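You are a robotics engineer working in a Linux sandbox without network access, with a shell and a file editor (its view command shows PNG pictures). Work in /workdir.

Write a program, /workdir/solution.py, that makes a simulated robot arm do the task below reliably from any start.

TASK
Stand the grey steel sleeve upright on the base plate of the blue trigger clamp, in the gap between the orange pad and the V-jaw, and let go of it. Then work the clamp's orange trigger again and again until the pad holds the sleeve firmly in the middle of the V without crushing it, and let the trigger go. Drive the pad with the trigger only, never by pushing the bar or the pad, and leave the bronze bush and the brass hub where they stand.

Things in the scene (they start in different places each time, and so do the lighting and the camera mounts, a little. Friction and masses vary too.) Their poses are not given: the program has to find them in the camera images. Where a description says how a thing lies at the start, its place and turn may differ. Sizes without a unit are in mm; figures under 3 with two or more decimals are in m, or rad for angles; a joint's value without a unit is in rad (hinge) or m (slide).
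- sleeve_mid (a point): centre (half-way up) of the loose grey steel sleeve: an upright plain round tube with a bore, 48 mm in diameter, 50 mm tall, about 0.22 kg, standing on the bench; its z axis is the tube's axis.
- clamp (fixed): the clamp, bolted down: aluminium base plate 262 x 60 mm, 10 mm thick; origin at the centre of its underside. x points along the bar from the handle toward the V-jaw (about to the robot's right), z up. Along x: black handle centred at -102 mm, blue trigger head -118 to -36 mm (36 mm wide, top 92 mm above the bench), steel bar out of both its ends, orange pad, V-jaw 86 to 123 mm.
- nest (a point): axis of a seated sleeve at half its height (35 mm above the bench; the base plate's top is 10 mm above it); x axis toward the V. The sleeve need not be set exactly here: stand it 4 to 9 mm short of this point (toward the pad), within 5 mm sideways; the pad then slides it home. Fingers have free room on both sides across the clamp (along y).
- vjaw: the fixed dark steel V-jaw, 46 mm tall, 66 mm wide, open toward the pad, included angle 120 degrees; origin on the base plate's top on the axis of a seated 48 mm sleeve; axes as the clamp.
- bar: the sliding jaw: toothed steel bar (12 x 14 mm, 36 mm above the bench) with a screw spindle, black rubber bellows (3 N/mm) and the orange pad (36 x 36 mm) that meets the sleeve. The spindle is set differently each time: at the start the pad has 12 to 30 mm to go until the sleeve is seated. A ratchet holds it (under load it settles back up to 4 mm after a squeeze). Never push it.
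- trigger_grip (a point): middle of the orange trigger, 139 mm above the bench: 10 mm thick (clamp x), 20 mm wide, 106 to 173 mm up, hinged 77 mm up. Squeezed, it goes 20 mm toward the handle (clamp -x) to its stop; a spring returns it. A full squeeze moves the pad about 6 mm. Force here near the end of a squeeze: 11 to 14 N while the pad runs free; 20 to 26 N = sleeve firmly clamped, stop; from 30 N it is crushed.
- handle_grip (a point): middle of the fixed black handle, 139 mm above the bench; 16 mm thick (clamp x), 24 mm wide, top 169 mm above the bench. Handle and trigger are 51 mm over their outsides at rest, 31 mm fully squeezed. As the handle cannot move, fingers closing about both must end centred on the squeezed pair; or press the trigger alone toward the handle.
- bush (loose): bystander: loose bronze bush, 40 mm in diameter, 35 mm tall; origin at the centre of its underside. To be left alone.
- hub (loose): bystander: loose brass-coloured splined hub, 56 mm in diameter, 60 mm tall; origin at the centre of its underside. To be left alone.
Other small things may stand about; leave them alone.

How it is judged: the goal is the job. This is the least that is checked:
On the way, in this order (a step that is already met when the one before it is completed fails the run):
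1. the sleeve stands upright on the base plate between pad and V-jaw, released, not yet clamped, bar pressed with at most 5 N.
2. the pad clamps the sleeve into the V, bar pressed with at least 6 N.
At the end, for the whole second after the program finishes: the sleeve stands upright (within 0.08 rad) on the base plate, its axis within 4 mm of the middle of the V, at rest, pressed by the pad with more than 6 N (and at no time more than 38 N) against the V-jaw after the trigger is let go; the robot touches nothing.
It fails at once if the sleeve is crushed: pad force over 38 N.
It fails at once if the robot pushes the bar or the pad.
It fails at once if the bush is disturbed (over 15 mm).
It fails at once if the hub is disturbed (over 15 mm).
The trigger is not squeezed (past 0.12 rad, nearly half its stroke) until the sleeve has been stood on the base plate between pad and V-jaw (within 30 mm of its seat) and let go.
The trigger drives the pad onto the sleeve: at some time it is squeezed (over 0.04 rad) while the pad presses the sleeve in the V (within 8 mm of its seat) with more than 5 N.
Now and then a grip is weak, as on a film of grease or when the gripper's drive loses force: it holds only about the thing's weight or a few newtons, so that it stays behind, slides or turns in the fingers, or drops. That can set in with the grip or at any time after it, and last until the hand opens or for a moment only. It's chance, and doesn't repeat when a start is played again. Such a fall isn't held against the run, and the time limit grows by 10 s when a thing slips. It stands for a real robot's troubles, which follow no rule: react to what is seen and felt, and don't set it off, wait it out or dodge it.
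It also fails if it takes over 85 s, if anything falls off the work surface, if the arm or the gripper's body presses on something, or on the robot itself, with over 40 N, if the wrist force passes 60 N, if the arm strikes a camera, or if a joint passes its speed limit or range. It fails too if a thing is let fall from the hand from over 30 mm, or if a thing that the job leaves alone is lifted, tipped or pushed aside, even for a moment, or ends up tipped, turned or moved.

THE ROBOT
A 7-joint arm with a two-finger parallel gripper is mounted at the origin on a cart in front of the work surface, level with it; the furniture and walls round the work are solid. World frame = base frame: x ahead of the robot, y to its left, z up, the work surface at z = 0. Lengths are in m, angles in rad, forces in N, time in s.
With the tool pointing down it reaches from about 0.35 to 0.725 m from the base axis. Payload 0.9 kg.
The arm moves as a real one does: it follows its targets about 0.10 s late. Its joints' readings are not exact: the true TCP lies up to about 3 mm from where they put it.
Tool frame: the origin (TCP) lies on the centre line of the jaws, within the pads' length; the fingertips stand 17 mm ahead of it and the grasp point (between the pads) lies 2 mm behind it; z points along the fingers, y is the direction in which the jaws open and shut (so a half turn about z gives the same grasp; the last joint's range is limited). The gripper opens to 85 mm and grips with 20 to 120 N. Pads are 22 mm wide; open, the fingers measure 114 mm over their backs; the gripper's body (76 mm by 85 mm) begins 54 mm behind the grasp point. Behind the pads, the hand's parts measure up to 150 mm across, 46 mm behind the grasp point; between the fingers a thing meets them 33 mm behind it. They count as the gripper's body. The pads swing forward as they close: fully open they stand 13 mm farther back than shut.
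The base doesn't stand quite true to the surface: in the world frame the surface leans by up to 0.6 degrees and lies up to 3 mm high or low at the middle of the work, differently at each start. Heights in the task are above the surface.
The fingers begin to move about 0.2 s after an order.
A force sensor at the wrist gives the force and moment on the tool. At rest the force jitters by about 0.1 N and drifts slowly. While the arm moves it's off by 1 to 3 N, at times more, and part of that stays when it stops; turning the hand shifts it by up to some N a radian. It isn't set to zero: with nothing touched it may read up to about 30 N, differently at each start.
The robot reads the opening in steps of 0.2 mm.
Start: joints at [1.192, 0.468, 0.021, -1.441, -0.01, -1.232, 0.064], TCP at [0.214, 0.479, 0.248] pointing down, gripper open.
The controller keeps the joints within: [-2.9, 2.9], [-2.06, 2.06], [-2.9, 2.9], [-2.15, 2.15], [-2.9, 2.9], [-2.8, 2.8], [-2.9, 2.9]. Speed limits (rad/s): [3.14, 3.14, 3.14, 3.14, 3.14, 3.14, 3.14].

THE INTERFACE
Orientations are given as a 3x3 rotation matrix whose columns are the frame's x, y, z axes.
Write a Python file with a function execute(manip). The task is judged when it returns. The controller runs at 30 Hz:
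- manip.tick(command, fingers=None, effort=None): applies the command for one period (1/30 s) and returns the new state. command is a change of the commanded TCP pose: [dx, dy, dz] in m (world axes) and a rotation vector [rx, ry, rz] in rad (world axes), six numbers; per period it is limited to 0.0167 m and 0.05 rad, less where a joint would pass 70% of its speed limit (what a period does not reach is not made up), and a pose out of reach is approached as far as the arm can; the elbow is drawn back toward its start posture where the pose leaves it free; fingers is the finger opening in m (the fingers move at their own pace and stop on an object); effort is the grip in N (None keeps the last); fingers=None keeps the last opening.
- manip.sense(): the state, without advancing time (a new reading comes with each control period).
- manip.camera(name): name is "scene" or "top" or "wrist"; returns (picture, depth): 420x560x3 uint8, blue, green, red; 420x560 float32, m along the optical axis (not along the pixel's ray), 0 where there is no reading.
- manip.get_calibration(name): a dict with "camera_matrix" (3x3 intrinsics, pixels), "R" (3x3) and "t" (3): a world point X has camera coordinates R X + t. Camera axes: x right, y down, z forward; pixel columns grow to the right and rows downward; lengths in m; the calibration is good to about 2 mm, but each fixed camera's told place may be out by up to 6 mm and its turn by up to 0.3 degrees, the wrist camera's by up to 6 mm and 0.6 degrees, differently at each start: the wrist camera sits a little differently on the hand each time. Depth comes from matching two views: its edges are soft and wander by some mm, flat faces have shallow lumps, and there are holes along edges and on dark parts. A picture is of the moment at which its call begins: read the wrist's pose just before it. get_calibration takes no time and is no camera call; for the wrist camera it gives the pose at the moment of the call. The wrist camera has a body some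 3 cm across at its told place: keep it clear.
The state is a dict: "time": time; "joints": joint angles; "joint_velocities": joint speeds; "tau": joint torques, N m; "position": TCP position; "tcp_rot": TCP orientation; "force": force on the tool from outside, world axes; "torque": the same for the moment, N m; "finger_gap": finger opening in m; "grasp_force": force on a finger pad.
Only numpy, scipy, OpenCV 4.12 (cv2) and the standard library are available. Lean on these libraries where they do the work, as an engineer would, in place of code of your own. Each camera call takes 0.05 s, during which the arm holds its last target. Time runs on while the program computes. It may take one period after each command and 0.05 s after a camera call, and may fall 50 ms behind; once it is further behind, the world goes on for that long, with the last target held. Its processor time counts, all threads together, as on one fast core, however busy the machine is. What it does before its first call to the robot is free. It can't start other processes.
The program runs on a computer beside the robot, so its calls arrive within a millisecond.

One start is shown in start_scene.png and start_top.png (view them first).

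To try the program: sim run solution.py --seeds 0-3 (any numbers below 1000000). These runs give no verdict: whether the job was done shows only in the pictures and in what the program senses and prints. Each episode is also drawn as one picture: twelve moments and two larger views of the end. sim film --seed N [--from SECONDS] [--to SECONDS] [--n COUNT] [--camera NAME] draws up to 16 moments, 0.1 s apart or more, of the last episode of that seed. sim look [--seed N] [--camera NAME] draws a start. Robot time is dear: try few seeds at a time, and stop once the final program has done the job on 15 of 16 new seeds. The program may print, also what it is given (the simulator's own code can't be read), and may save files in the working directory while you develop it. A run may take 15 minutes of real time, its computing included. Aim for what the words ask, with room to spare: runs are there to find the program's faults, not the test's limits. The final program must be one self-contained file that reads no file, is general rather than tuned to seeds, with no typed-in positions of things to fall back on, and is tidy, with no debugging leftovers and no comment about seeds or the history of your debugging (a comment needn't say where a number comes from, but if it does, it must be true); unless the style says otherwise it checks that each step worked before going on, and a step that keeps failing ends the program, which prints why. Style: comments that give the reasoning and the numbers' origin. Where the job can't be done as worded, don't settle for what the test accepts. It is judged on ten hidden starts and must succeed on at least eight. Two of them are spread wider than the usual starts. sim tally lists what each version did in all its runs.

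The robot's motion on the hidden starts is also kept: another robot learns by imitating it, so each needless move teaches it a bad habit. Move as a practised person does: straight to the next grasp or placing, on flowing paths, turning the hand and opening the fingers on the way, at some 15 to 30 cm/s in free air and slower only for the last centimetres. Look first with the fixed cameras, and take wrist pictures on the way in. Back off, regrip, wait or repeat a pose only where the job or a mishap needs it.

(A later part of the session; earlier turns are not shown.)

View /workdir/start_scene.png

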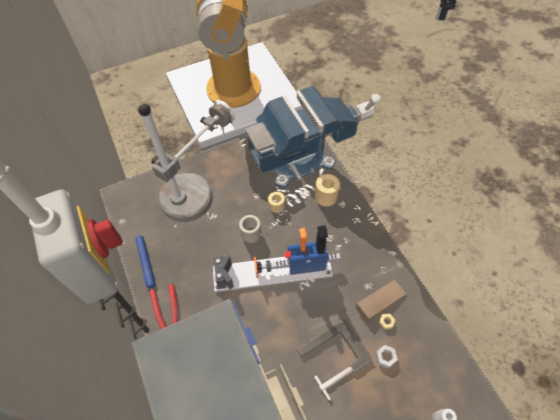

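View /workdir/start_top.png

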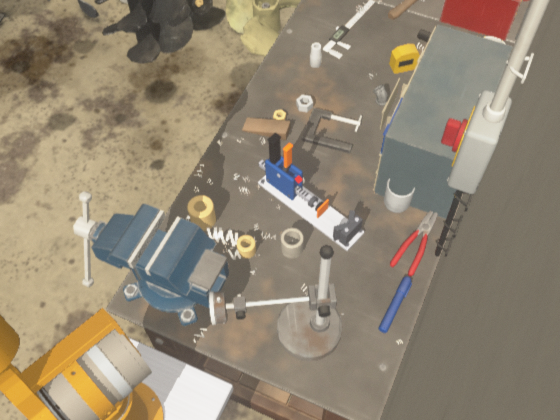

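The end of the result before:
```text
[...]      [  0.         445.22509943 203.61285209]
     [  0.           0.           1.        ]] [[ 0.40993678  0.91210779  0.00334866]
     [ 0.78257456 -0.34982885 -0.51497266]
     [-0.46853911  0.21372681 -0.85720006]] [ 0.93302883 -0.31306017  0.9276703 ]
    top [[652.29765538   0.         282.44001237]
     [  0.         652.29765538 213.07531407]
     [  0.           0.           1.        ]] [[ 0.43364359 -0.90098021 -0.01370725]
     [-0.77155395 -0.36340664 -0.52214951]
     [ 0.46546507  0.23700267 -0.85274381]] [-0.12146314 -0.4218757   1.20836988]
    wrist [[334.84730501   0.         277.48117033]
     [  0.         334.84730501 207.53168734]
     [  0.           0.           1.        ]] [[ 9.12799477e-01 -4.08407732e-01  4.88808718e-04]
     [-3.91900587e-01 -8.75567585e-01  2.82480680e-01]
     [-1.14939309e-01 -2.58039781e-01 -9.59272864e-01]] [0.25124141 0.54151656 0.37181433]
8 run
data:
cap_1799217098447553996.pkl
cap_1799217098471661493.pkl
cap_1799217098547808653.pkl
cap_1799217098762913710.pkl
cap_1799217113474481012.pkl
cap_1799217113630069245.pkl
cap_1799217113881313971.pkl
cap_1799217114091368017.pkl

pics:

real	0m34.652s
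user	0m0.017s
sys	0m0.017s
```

```bash
cd /workdir/data; mv cap_1799217098762913710.pkl s0.pkl; mv cap_1799217098471661493.pkl s1.pkl; mv cap_1799217098547808653.pkl s2.pkl; mv cap_1799217098447553996.pkl s3.pkl; mv cap_1799217113474481012.pkl s4.pkl; mv cap_1799217113630069245.pkl s5.pkl; mv cap_1799217114091368017.pkl s6.pkl; mv cap_1799217113881313971.pkl s7.pkl; cd ..
cat > u.py <<'E'
import numpy as np, pickle, cv2
def load(s): return pickle.load(open(f'data/{s}.pkl','rb'))
def cloud(v):
    c,img,d=v[:3]; K=c['camera_matrix']; vv,uu=np.mgrid[:d.shape[0],:d.shape[1]]
    P=np.stack([(uu-K[0,2])/K[0,0]*d,(vv-K[1,2])/K[1,1]*d,d],-1)
    W=(P-c['t'])@c['R']; return W[d>0],img[d>0]
def ortho(P,C,x=(0.1,0.9),y=(-0.5,0.4),res=0.002):
    H=int((x[1]-x[0])/res);W=int((y[1]-y[0])/res)
    i=((x[1]-P[:,0])/res).astype(int);j=((y[1]-P[:,1])/res).astype(int)
    m=(i>=0)&(i<H)&(j>=0)&(j<W); i,j,z,C=i[m],j[m],P[m,2],C[m]
    o=np.argsort(z); im=np.zeros((H,W,3),np.uint8); h=np.full((H,W),-1.)
    im[i[o],j[o]]=C[o]; h[i[o],j[o]]=z[o]; return im,h
E
cat > v.py <<'E'
from u import *
ims=[]
for s in range(8):
    d=load(f's{s}'); ims.append(d['top'][1])
cv2.imwrite('a.png',np.vstack([np.hstack(ims[i:i+3]) for i in (0,3)]+[np.hstack(ims[6:]+[load('s0')['wrist'][1]])]))
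d=load('s0')
P,C=[np.concatenate(a) for a in zip(cloud(d['top']),cloud(d['scene']))]
im,h=ortho(P,C)
hh=cv2.applyColorMap(np.clip((h+0.02)/0.4*255,0,255).astype(np.uint8),cv2.COLORMAP_TURBO)
cv2.imwrite('b.png',cv2.resize(np.hstack([im,hh]),None,fx=2,fy=2,interpolation=0))
E
python3 v.py
```

View /workdir/a.png

View /workdir/b.png

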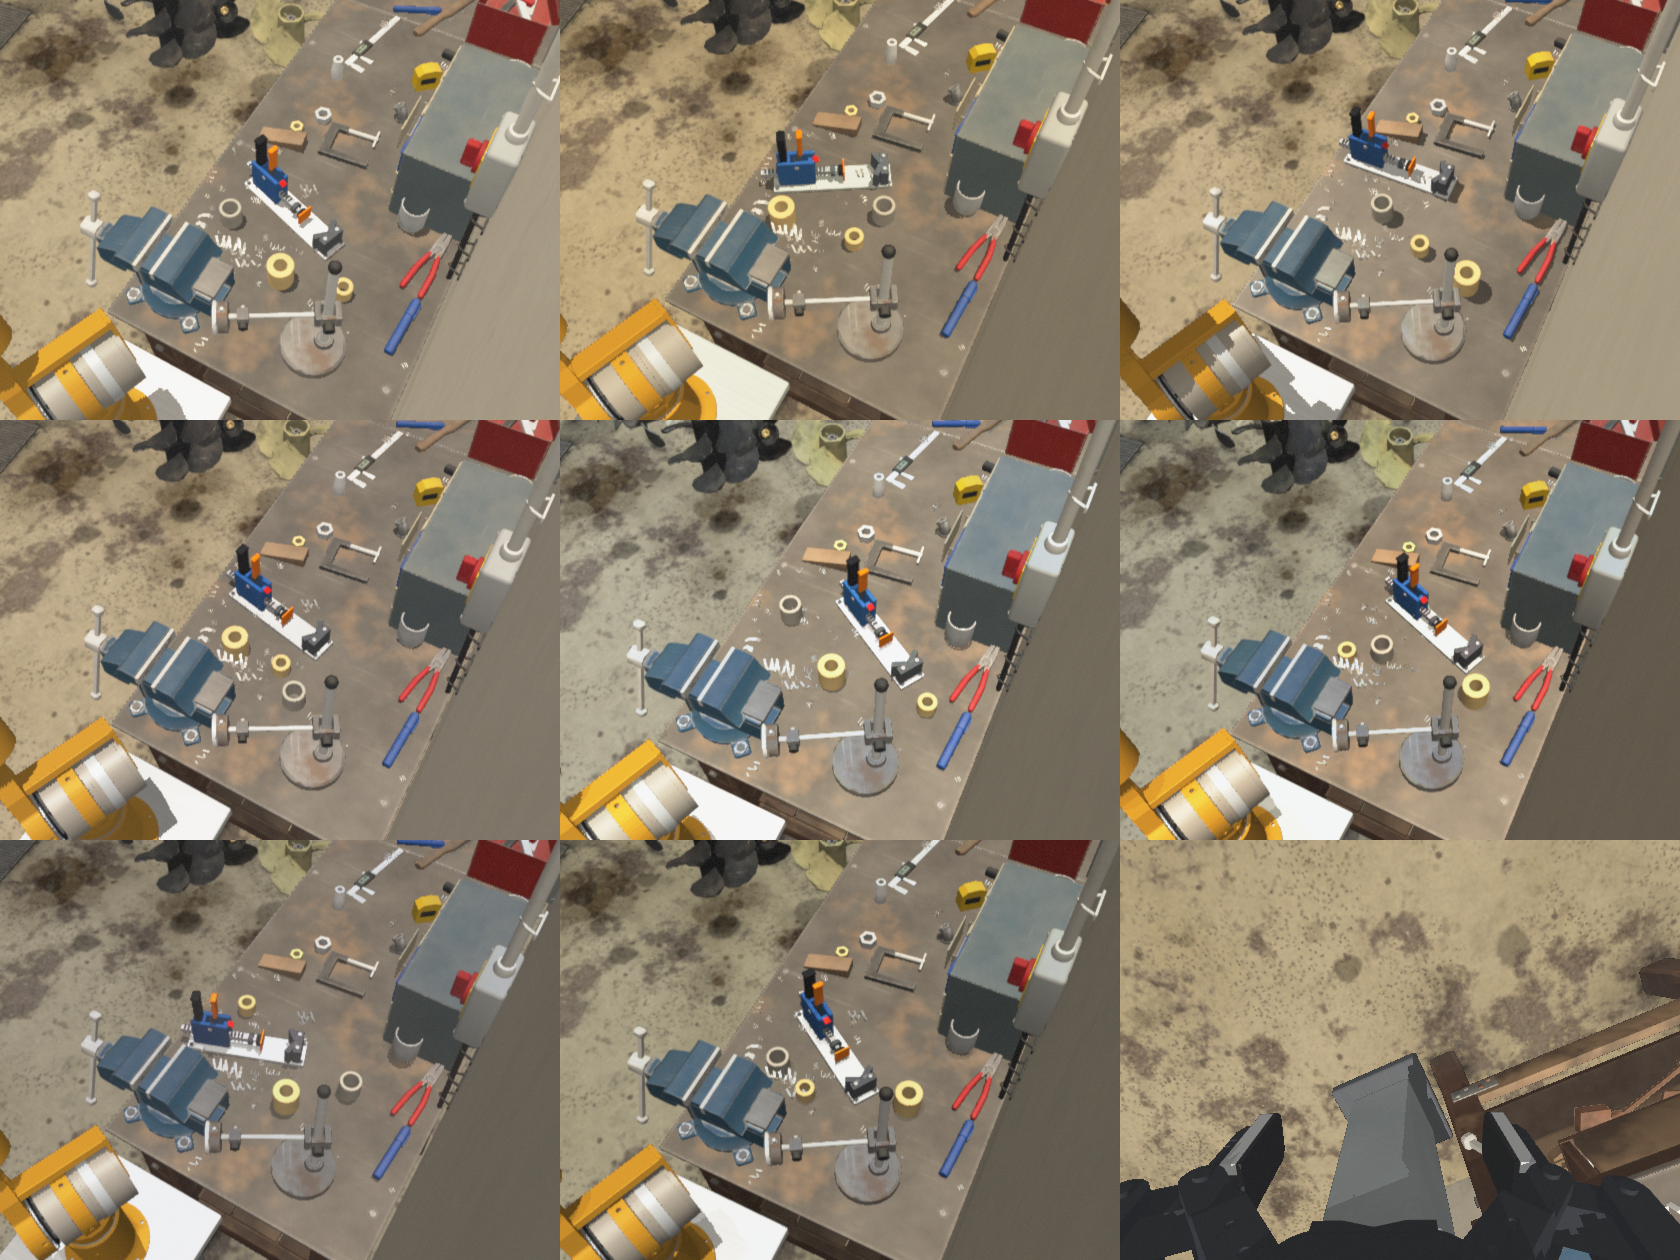

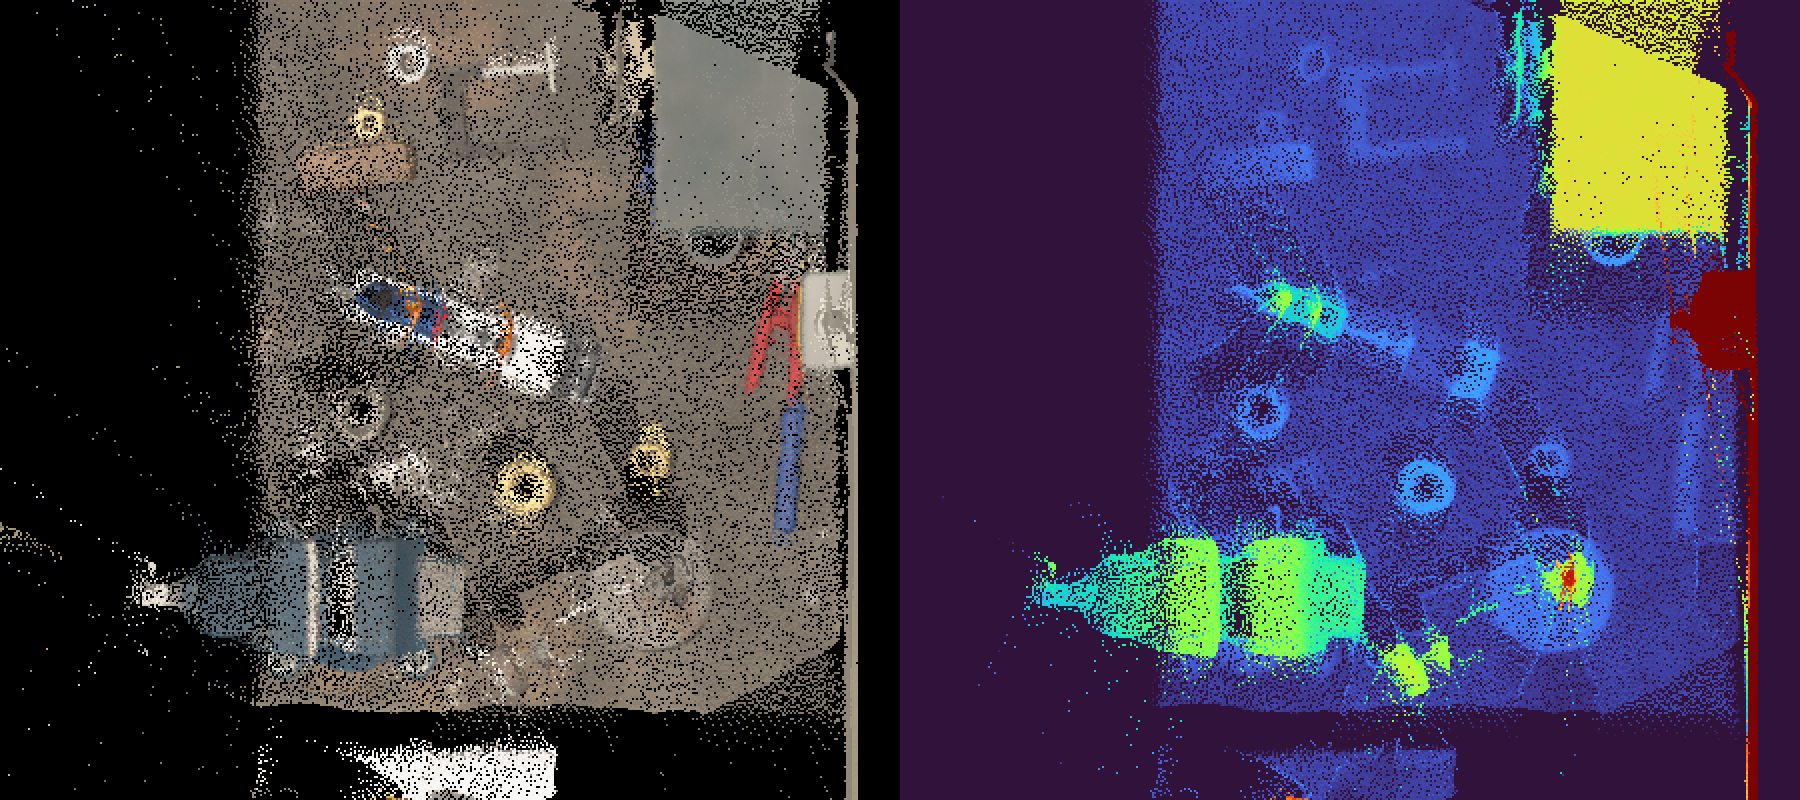

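```bash
cd /workdir; sim look --seed 0; sim look --seed 0 --camera xx; ls pics; cat > v.py <<'E'
from u import *
ims=[]
for s in range(8):
    d=load(f's{s}'); ims.append(d['scene'][1][130:340,150:430])
cv2.imwrite('a.png',cv2.resize(np.vstack([np.hstack(ims[i:i+4]) for i in (0,4)]),None,fx=1.7,fy=1.7))
d=load('s1')
o=[]
for n,sl in(('top',np.s_[110:270,180:380]),('scene',np.s_[170:330,170:370])):
    c,img,dep=d[n]; K=c['camera_matrix']; vv,uu=np.mgrid[:420,:560]
    W=(np.stack([(uu-K[0,2])/K[0,0]*dep,(vv-K[1,2])/K[1,1]*dep,dep],-1)-c['t'])@c['R']
    hh=cv2.applyColorMap(np.clip((W[...,2]+0.02)/0.12*255,0,255).astype(np.uint8),cv2.COLORMAP_TURBO); hh[dep==0]=0
    o.append(np.hstack([img[sl],hh[sl]]))
cv2.imwrite('b.png',cv2.resize(np.vstack(o),None,fx=4,fy=4,interpolation=0))
print(np.std((d['top'][2]-d['top2'][2])[(d['top'][2]>0)&(d['top2'][2]>0)]),np.median(abs(d['top'][2]-d['top2'][2])))
E
python3 v.py
```

View /workdir/a.png

View /workdir/b.png

```text
picture: /workdir/pics/look_1.png
look_1.png
0.010037905 0.0039550066
refused: cameras: scene, top, wrist
```

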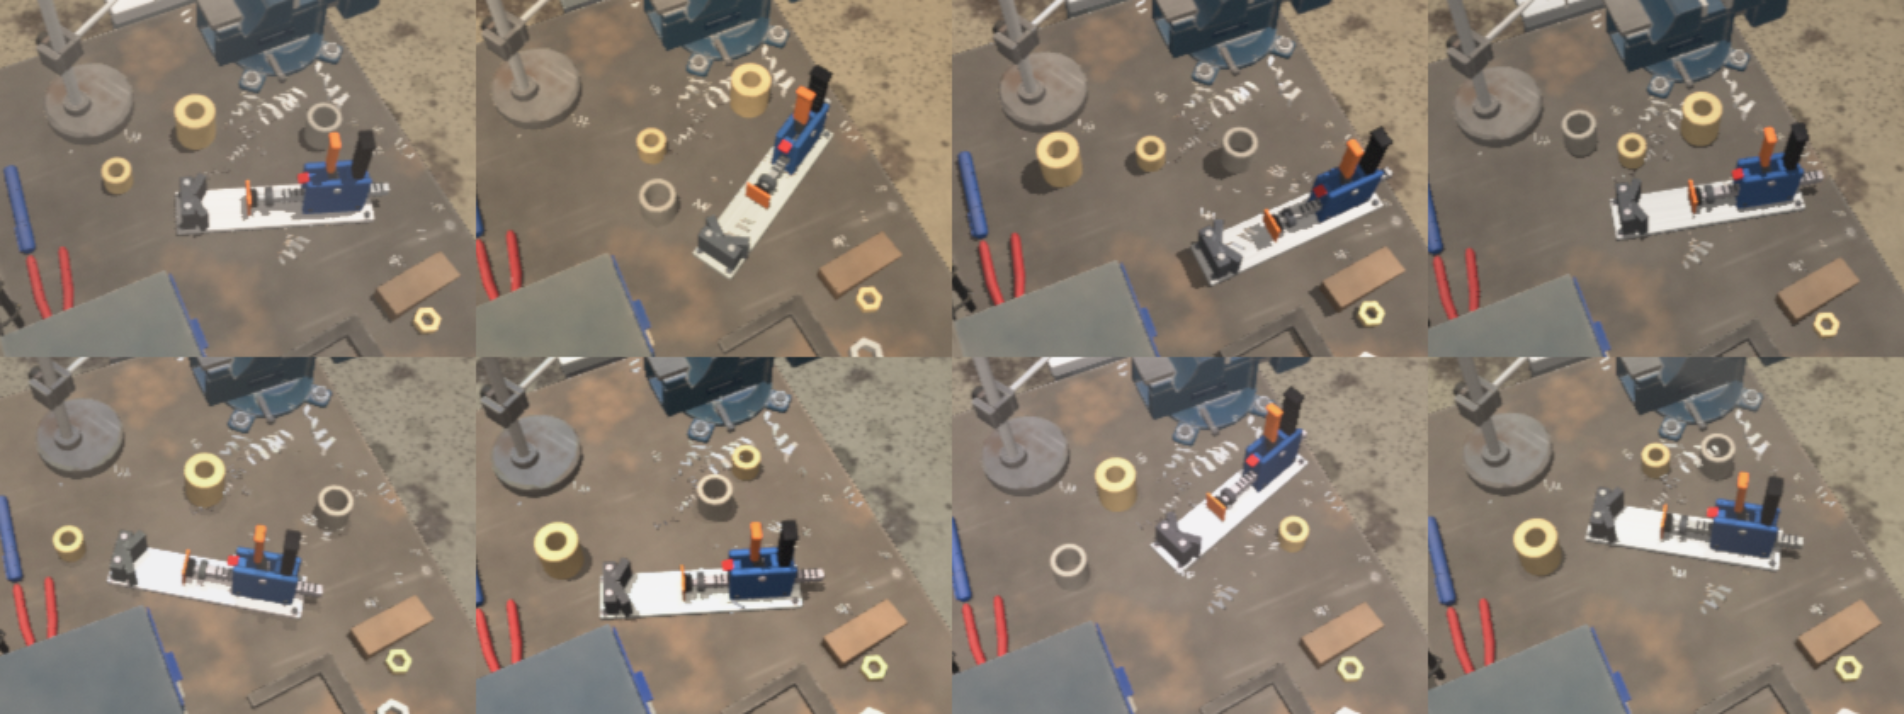

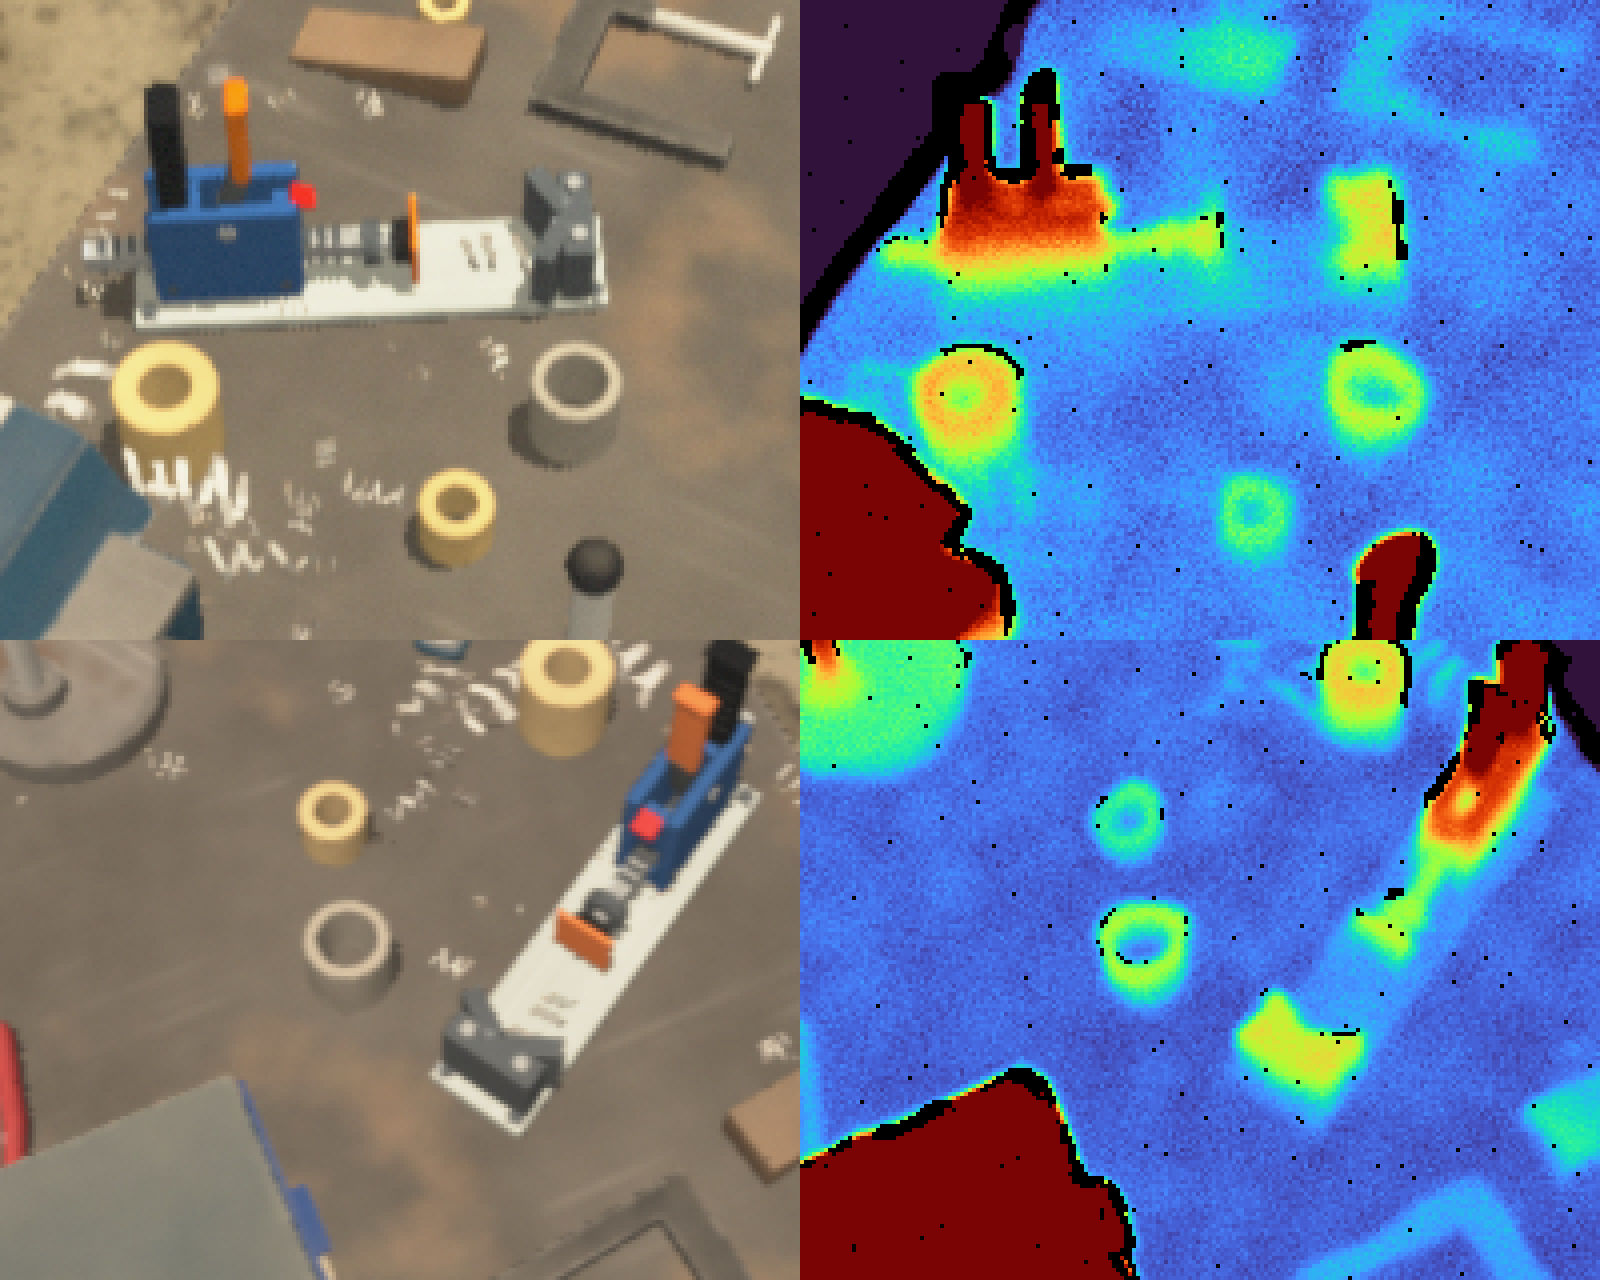

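```bash
cd /workdir; cat > v.py <<'E'
from u import *
ims=[]
for s in range(8):
    d=load(f's{s}'); ims.append(d['wrist'][1][230:])
c,img,dep=d['wrist']
hh=cv2.applyColorMap(np.clip(dep/0.2*255,0,255).astype(np.uint8),cv2.COLORMAP_TURBO); hh[dep==0]=0
ims+= [hh[230:],cv2.convertScaleAbs(img[230:],alpha=3)]
cv2.imwrite('a.png',cv2.resize(np.vstack([np.hstack(ims[i:i+2]) for i in (0,2,4,6,8)]),None,fx=1.5,fy=1.5))
st=d['state']; R=st['tcp_rot']; print(R.T@(-c['R'].T@c['t']-st['position']), R.T@c['R'].T, dep[dep>0].min())
E
python3 v.py
```

View /workdir/a.png

View /workdir/pics/look_1.png

```text
[ 0.07202639  0.00819046 -0.12422396] [[ 1.67270557e-05 -9.59672290e-01 -2.81121140e-01]
 [ 9.99999843e-01 -1.41323039e-04  5.41940237e-04]
 [-5.59813922e-04 -2.81121105e-01  9.59672137e-01]] 0.05709157
```

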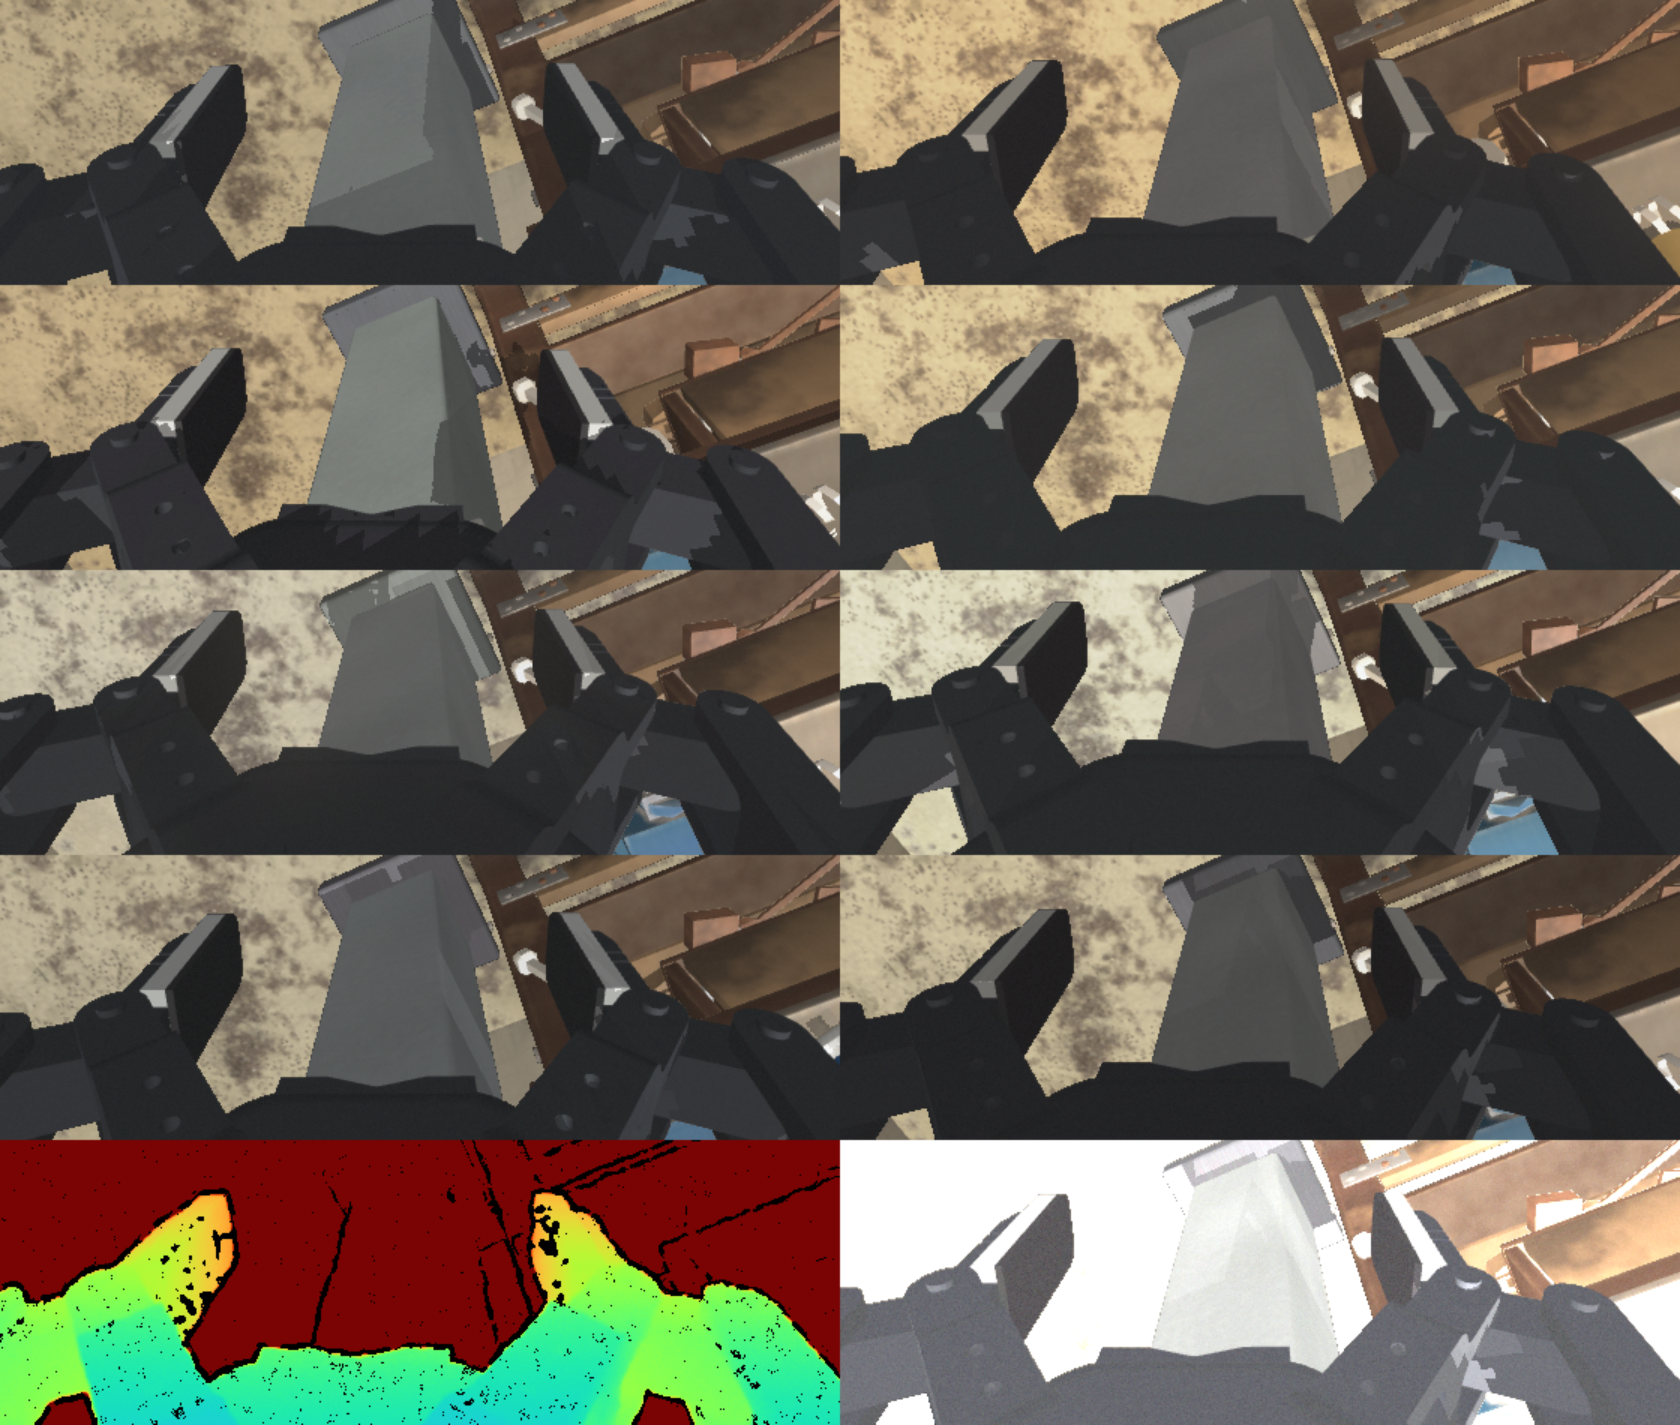

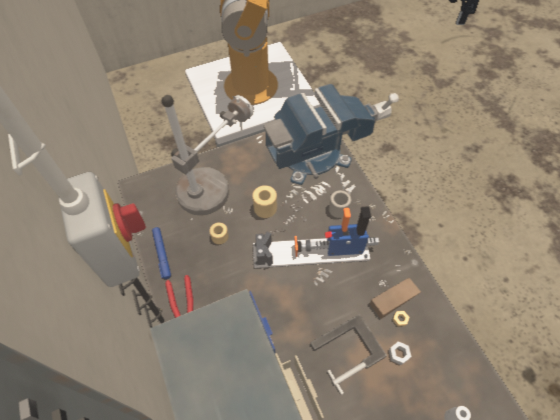

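```bash
cd /workdir; cat > v.py <<'E'
from u import *
rows=[]
for s in range(8):
    d=load(f's{s}'); P,C=cloud(d['wrist']); st=d['state']; T=(P-st['position'])@st['tcp_rot']*1000
    m=(np.linalg.norm(T,axis=1)<130); T=T[m];C=C[m]
    a=np.full((400,1000,3),255,np.uint8)
    for t,c in zip(T,C):
        col=[min(255,int(x)*2) for x in c]
        i=int(100-t[2]*4);j=int(320+t[1]*4)
        if 0<=i<400 and 0<=j<640:a[i,j]=col
        j=int(760+t[0]*4)
        if 0<=i<400 and 640<=j<1000:a[i,j]=col
    for y in(-42.7,42.7): cv2.line(a,(int(320+y*4),0),(int(320+y*4),400),(0,0,255))
    for y in(-11,11): cv2.line(a,(int(760+y*4),0),(int(760+y*4),400),(0,0,255))
    cv2.line(a,(0,84),(1000,84),(0,0,255))
    rows.append(a)
cv2.imwrite('a.png',np.vstack([np.hstack(rows[i:i+2]) for i in (0,2,4,6)]))
E
python3 v.py
```

View /workdir/a.png

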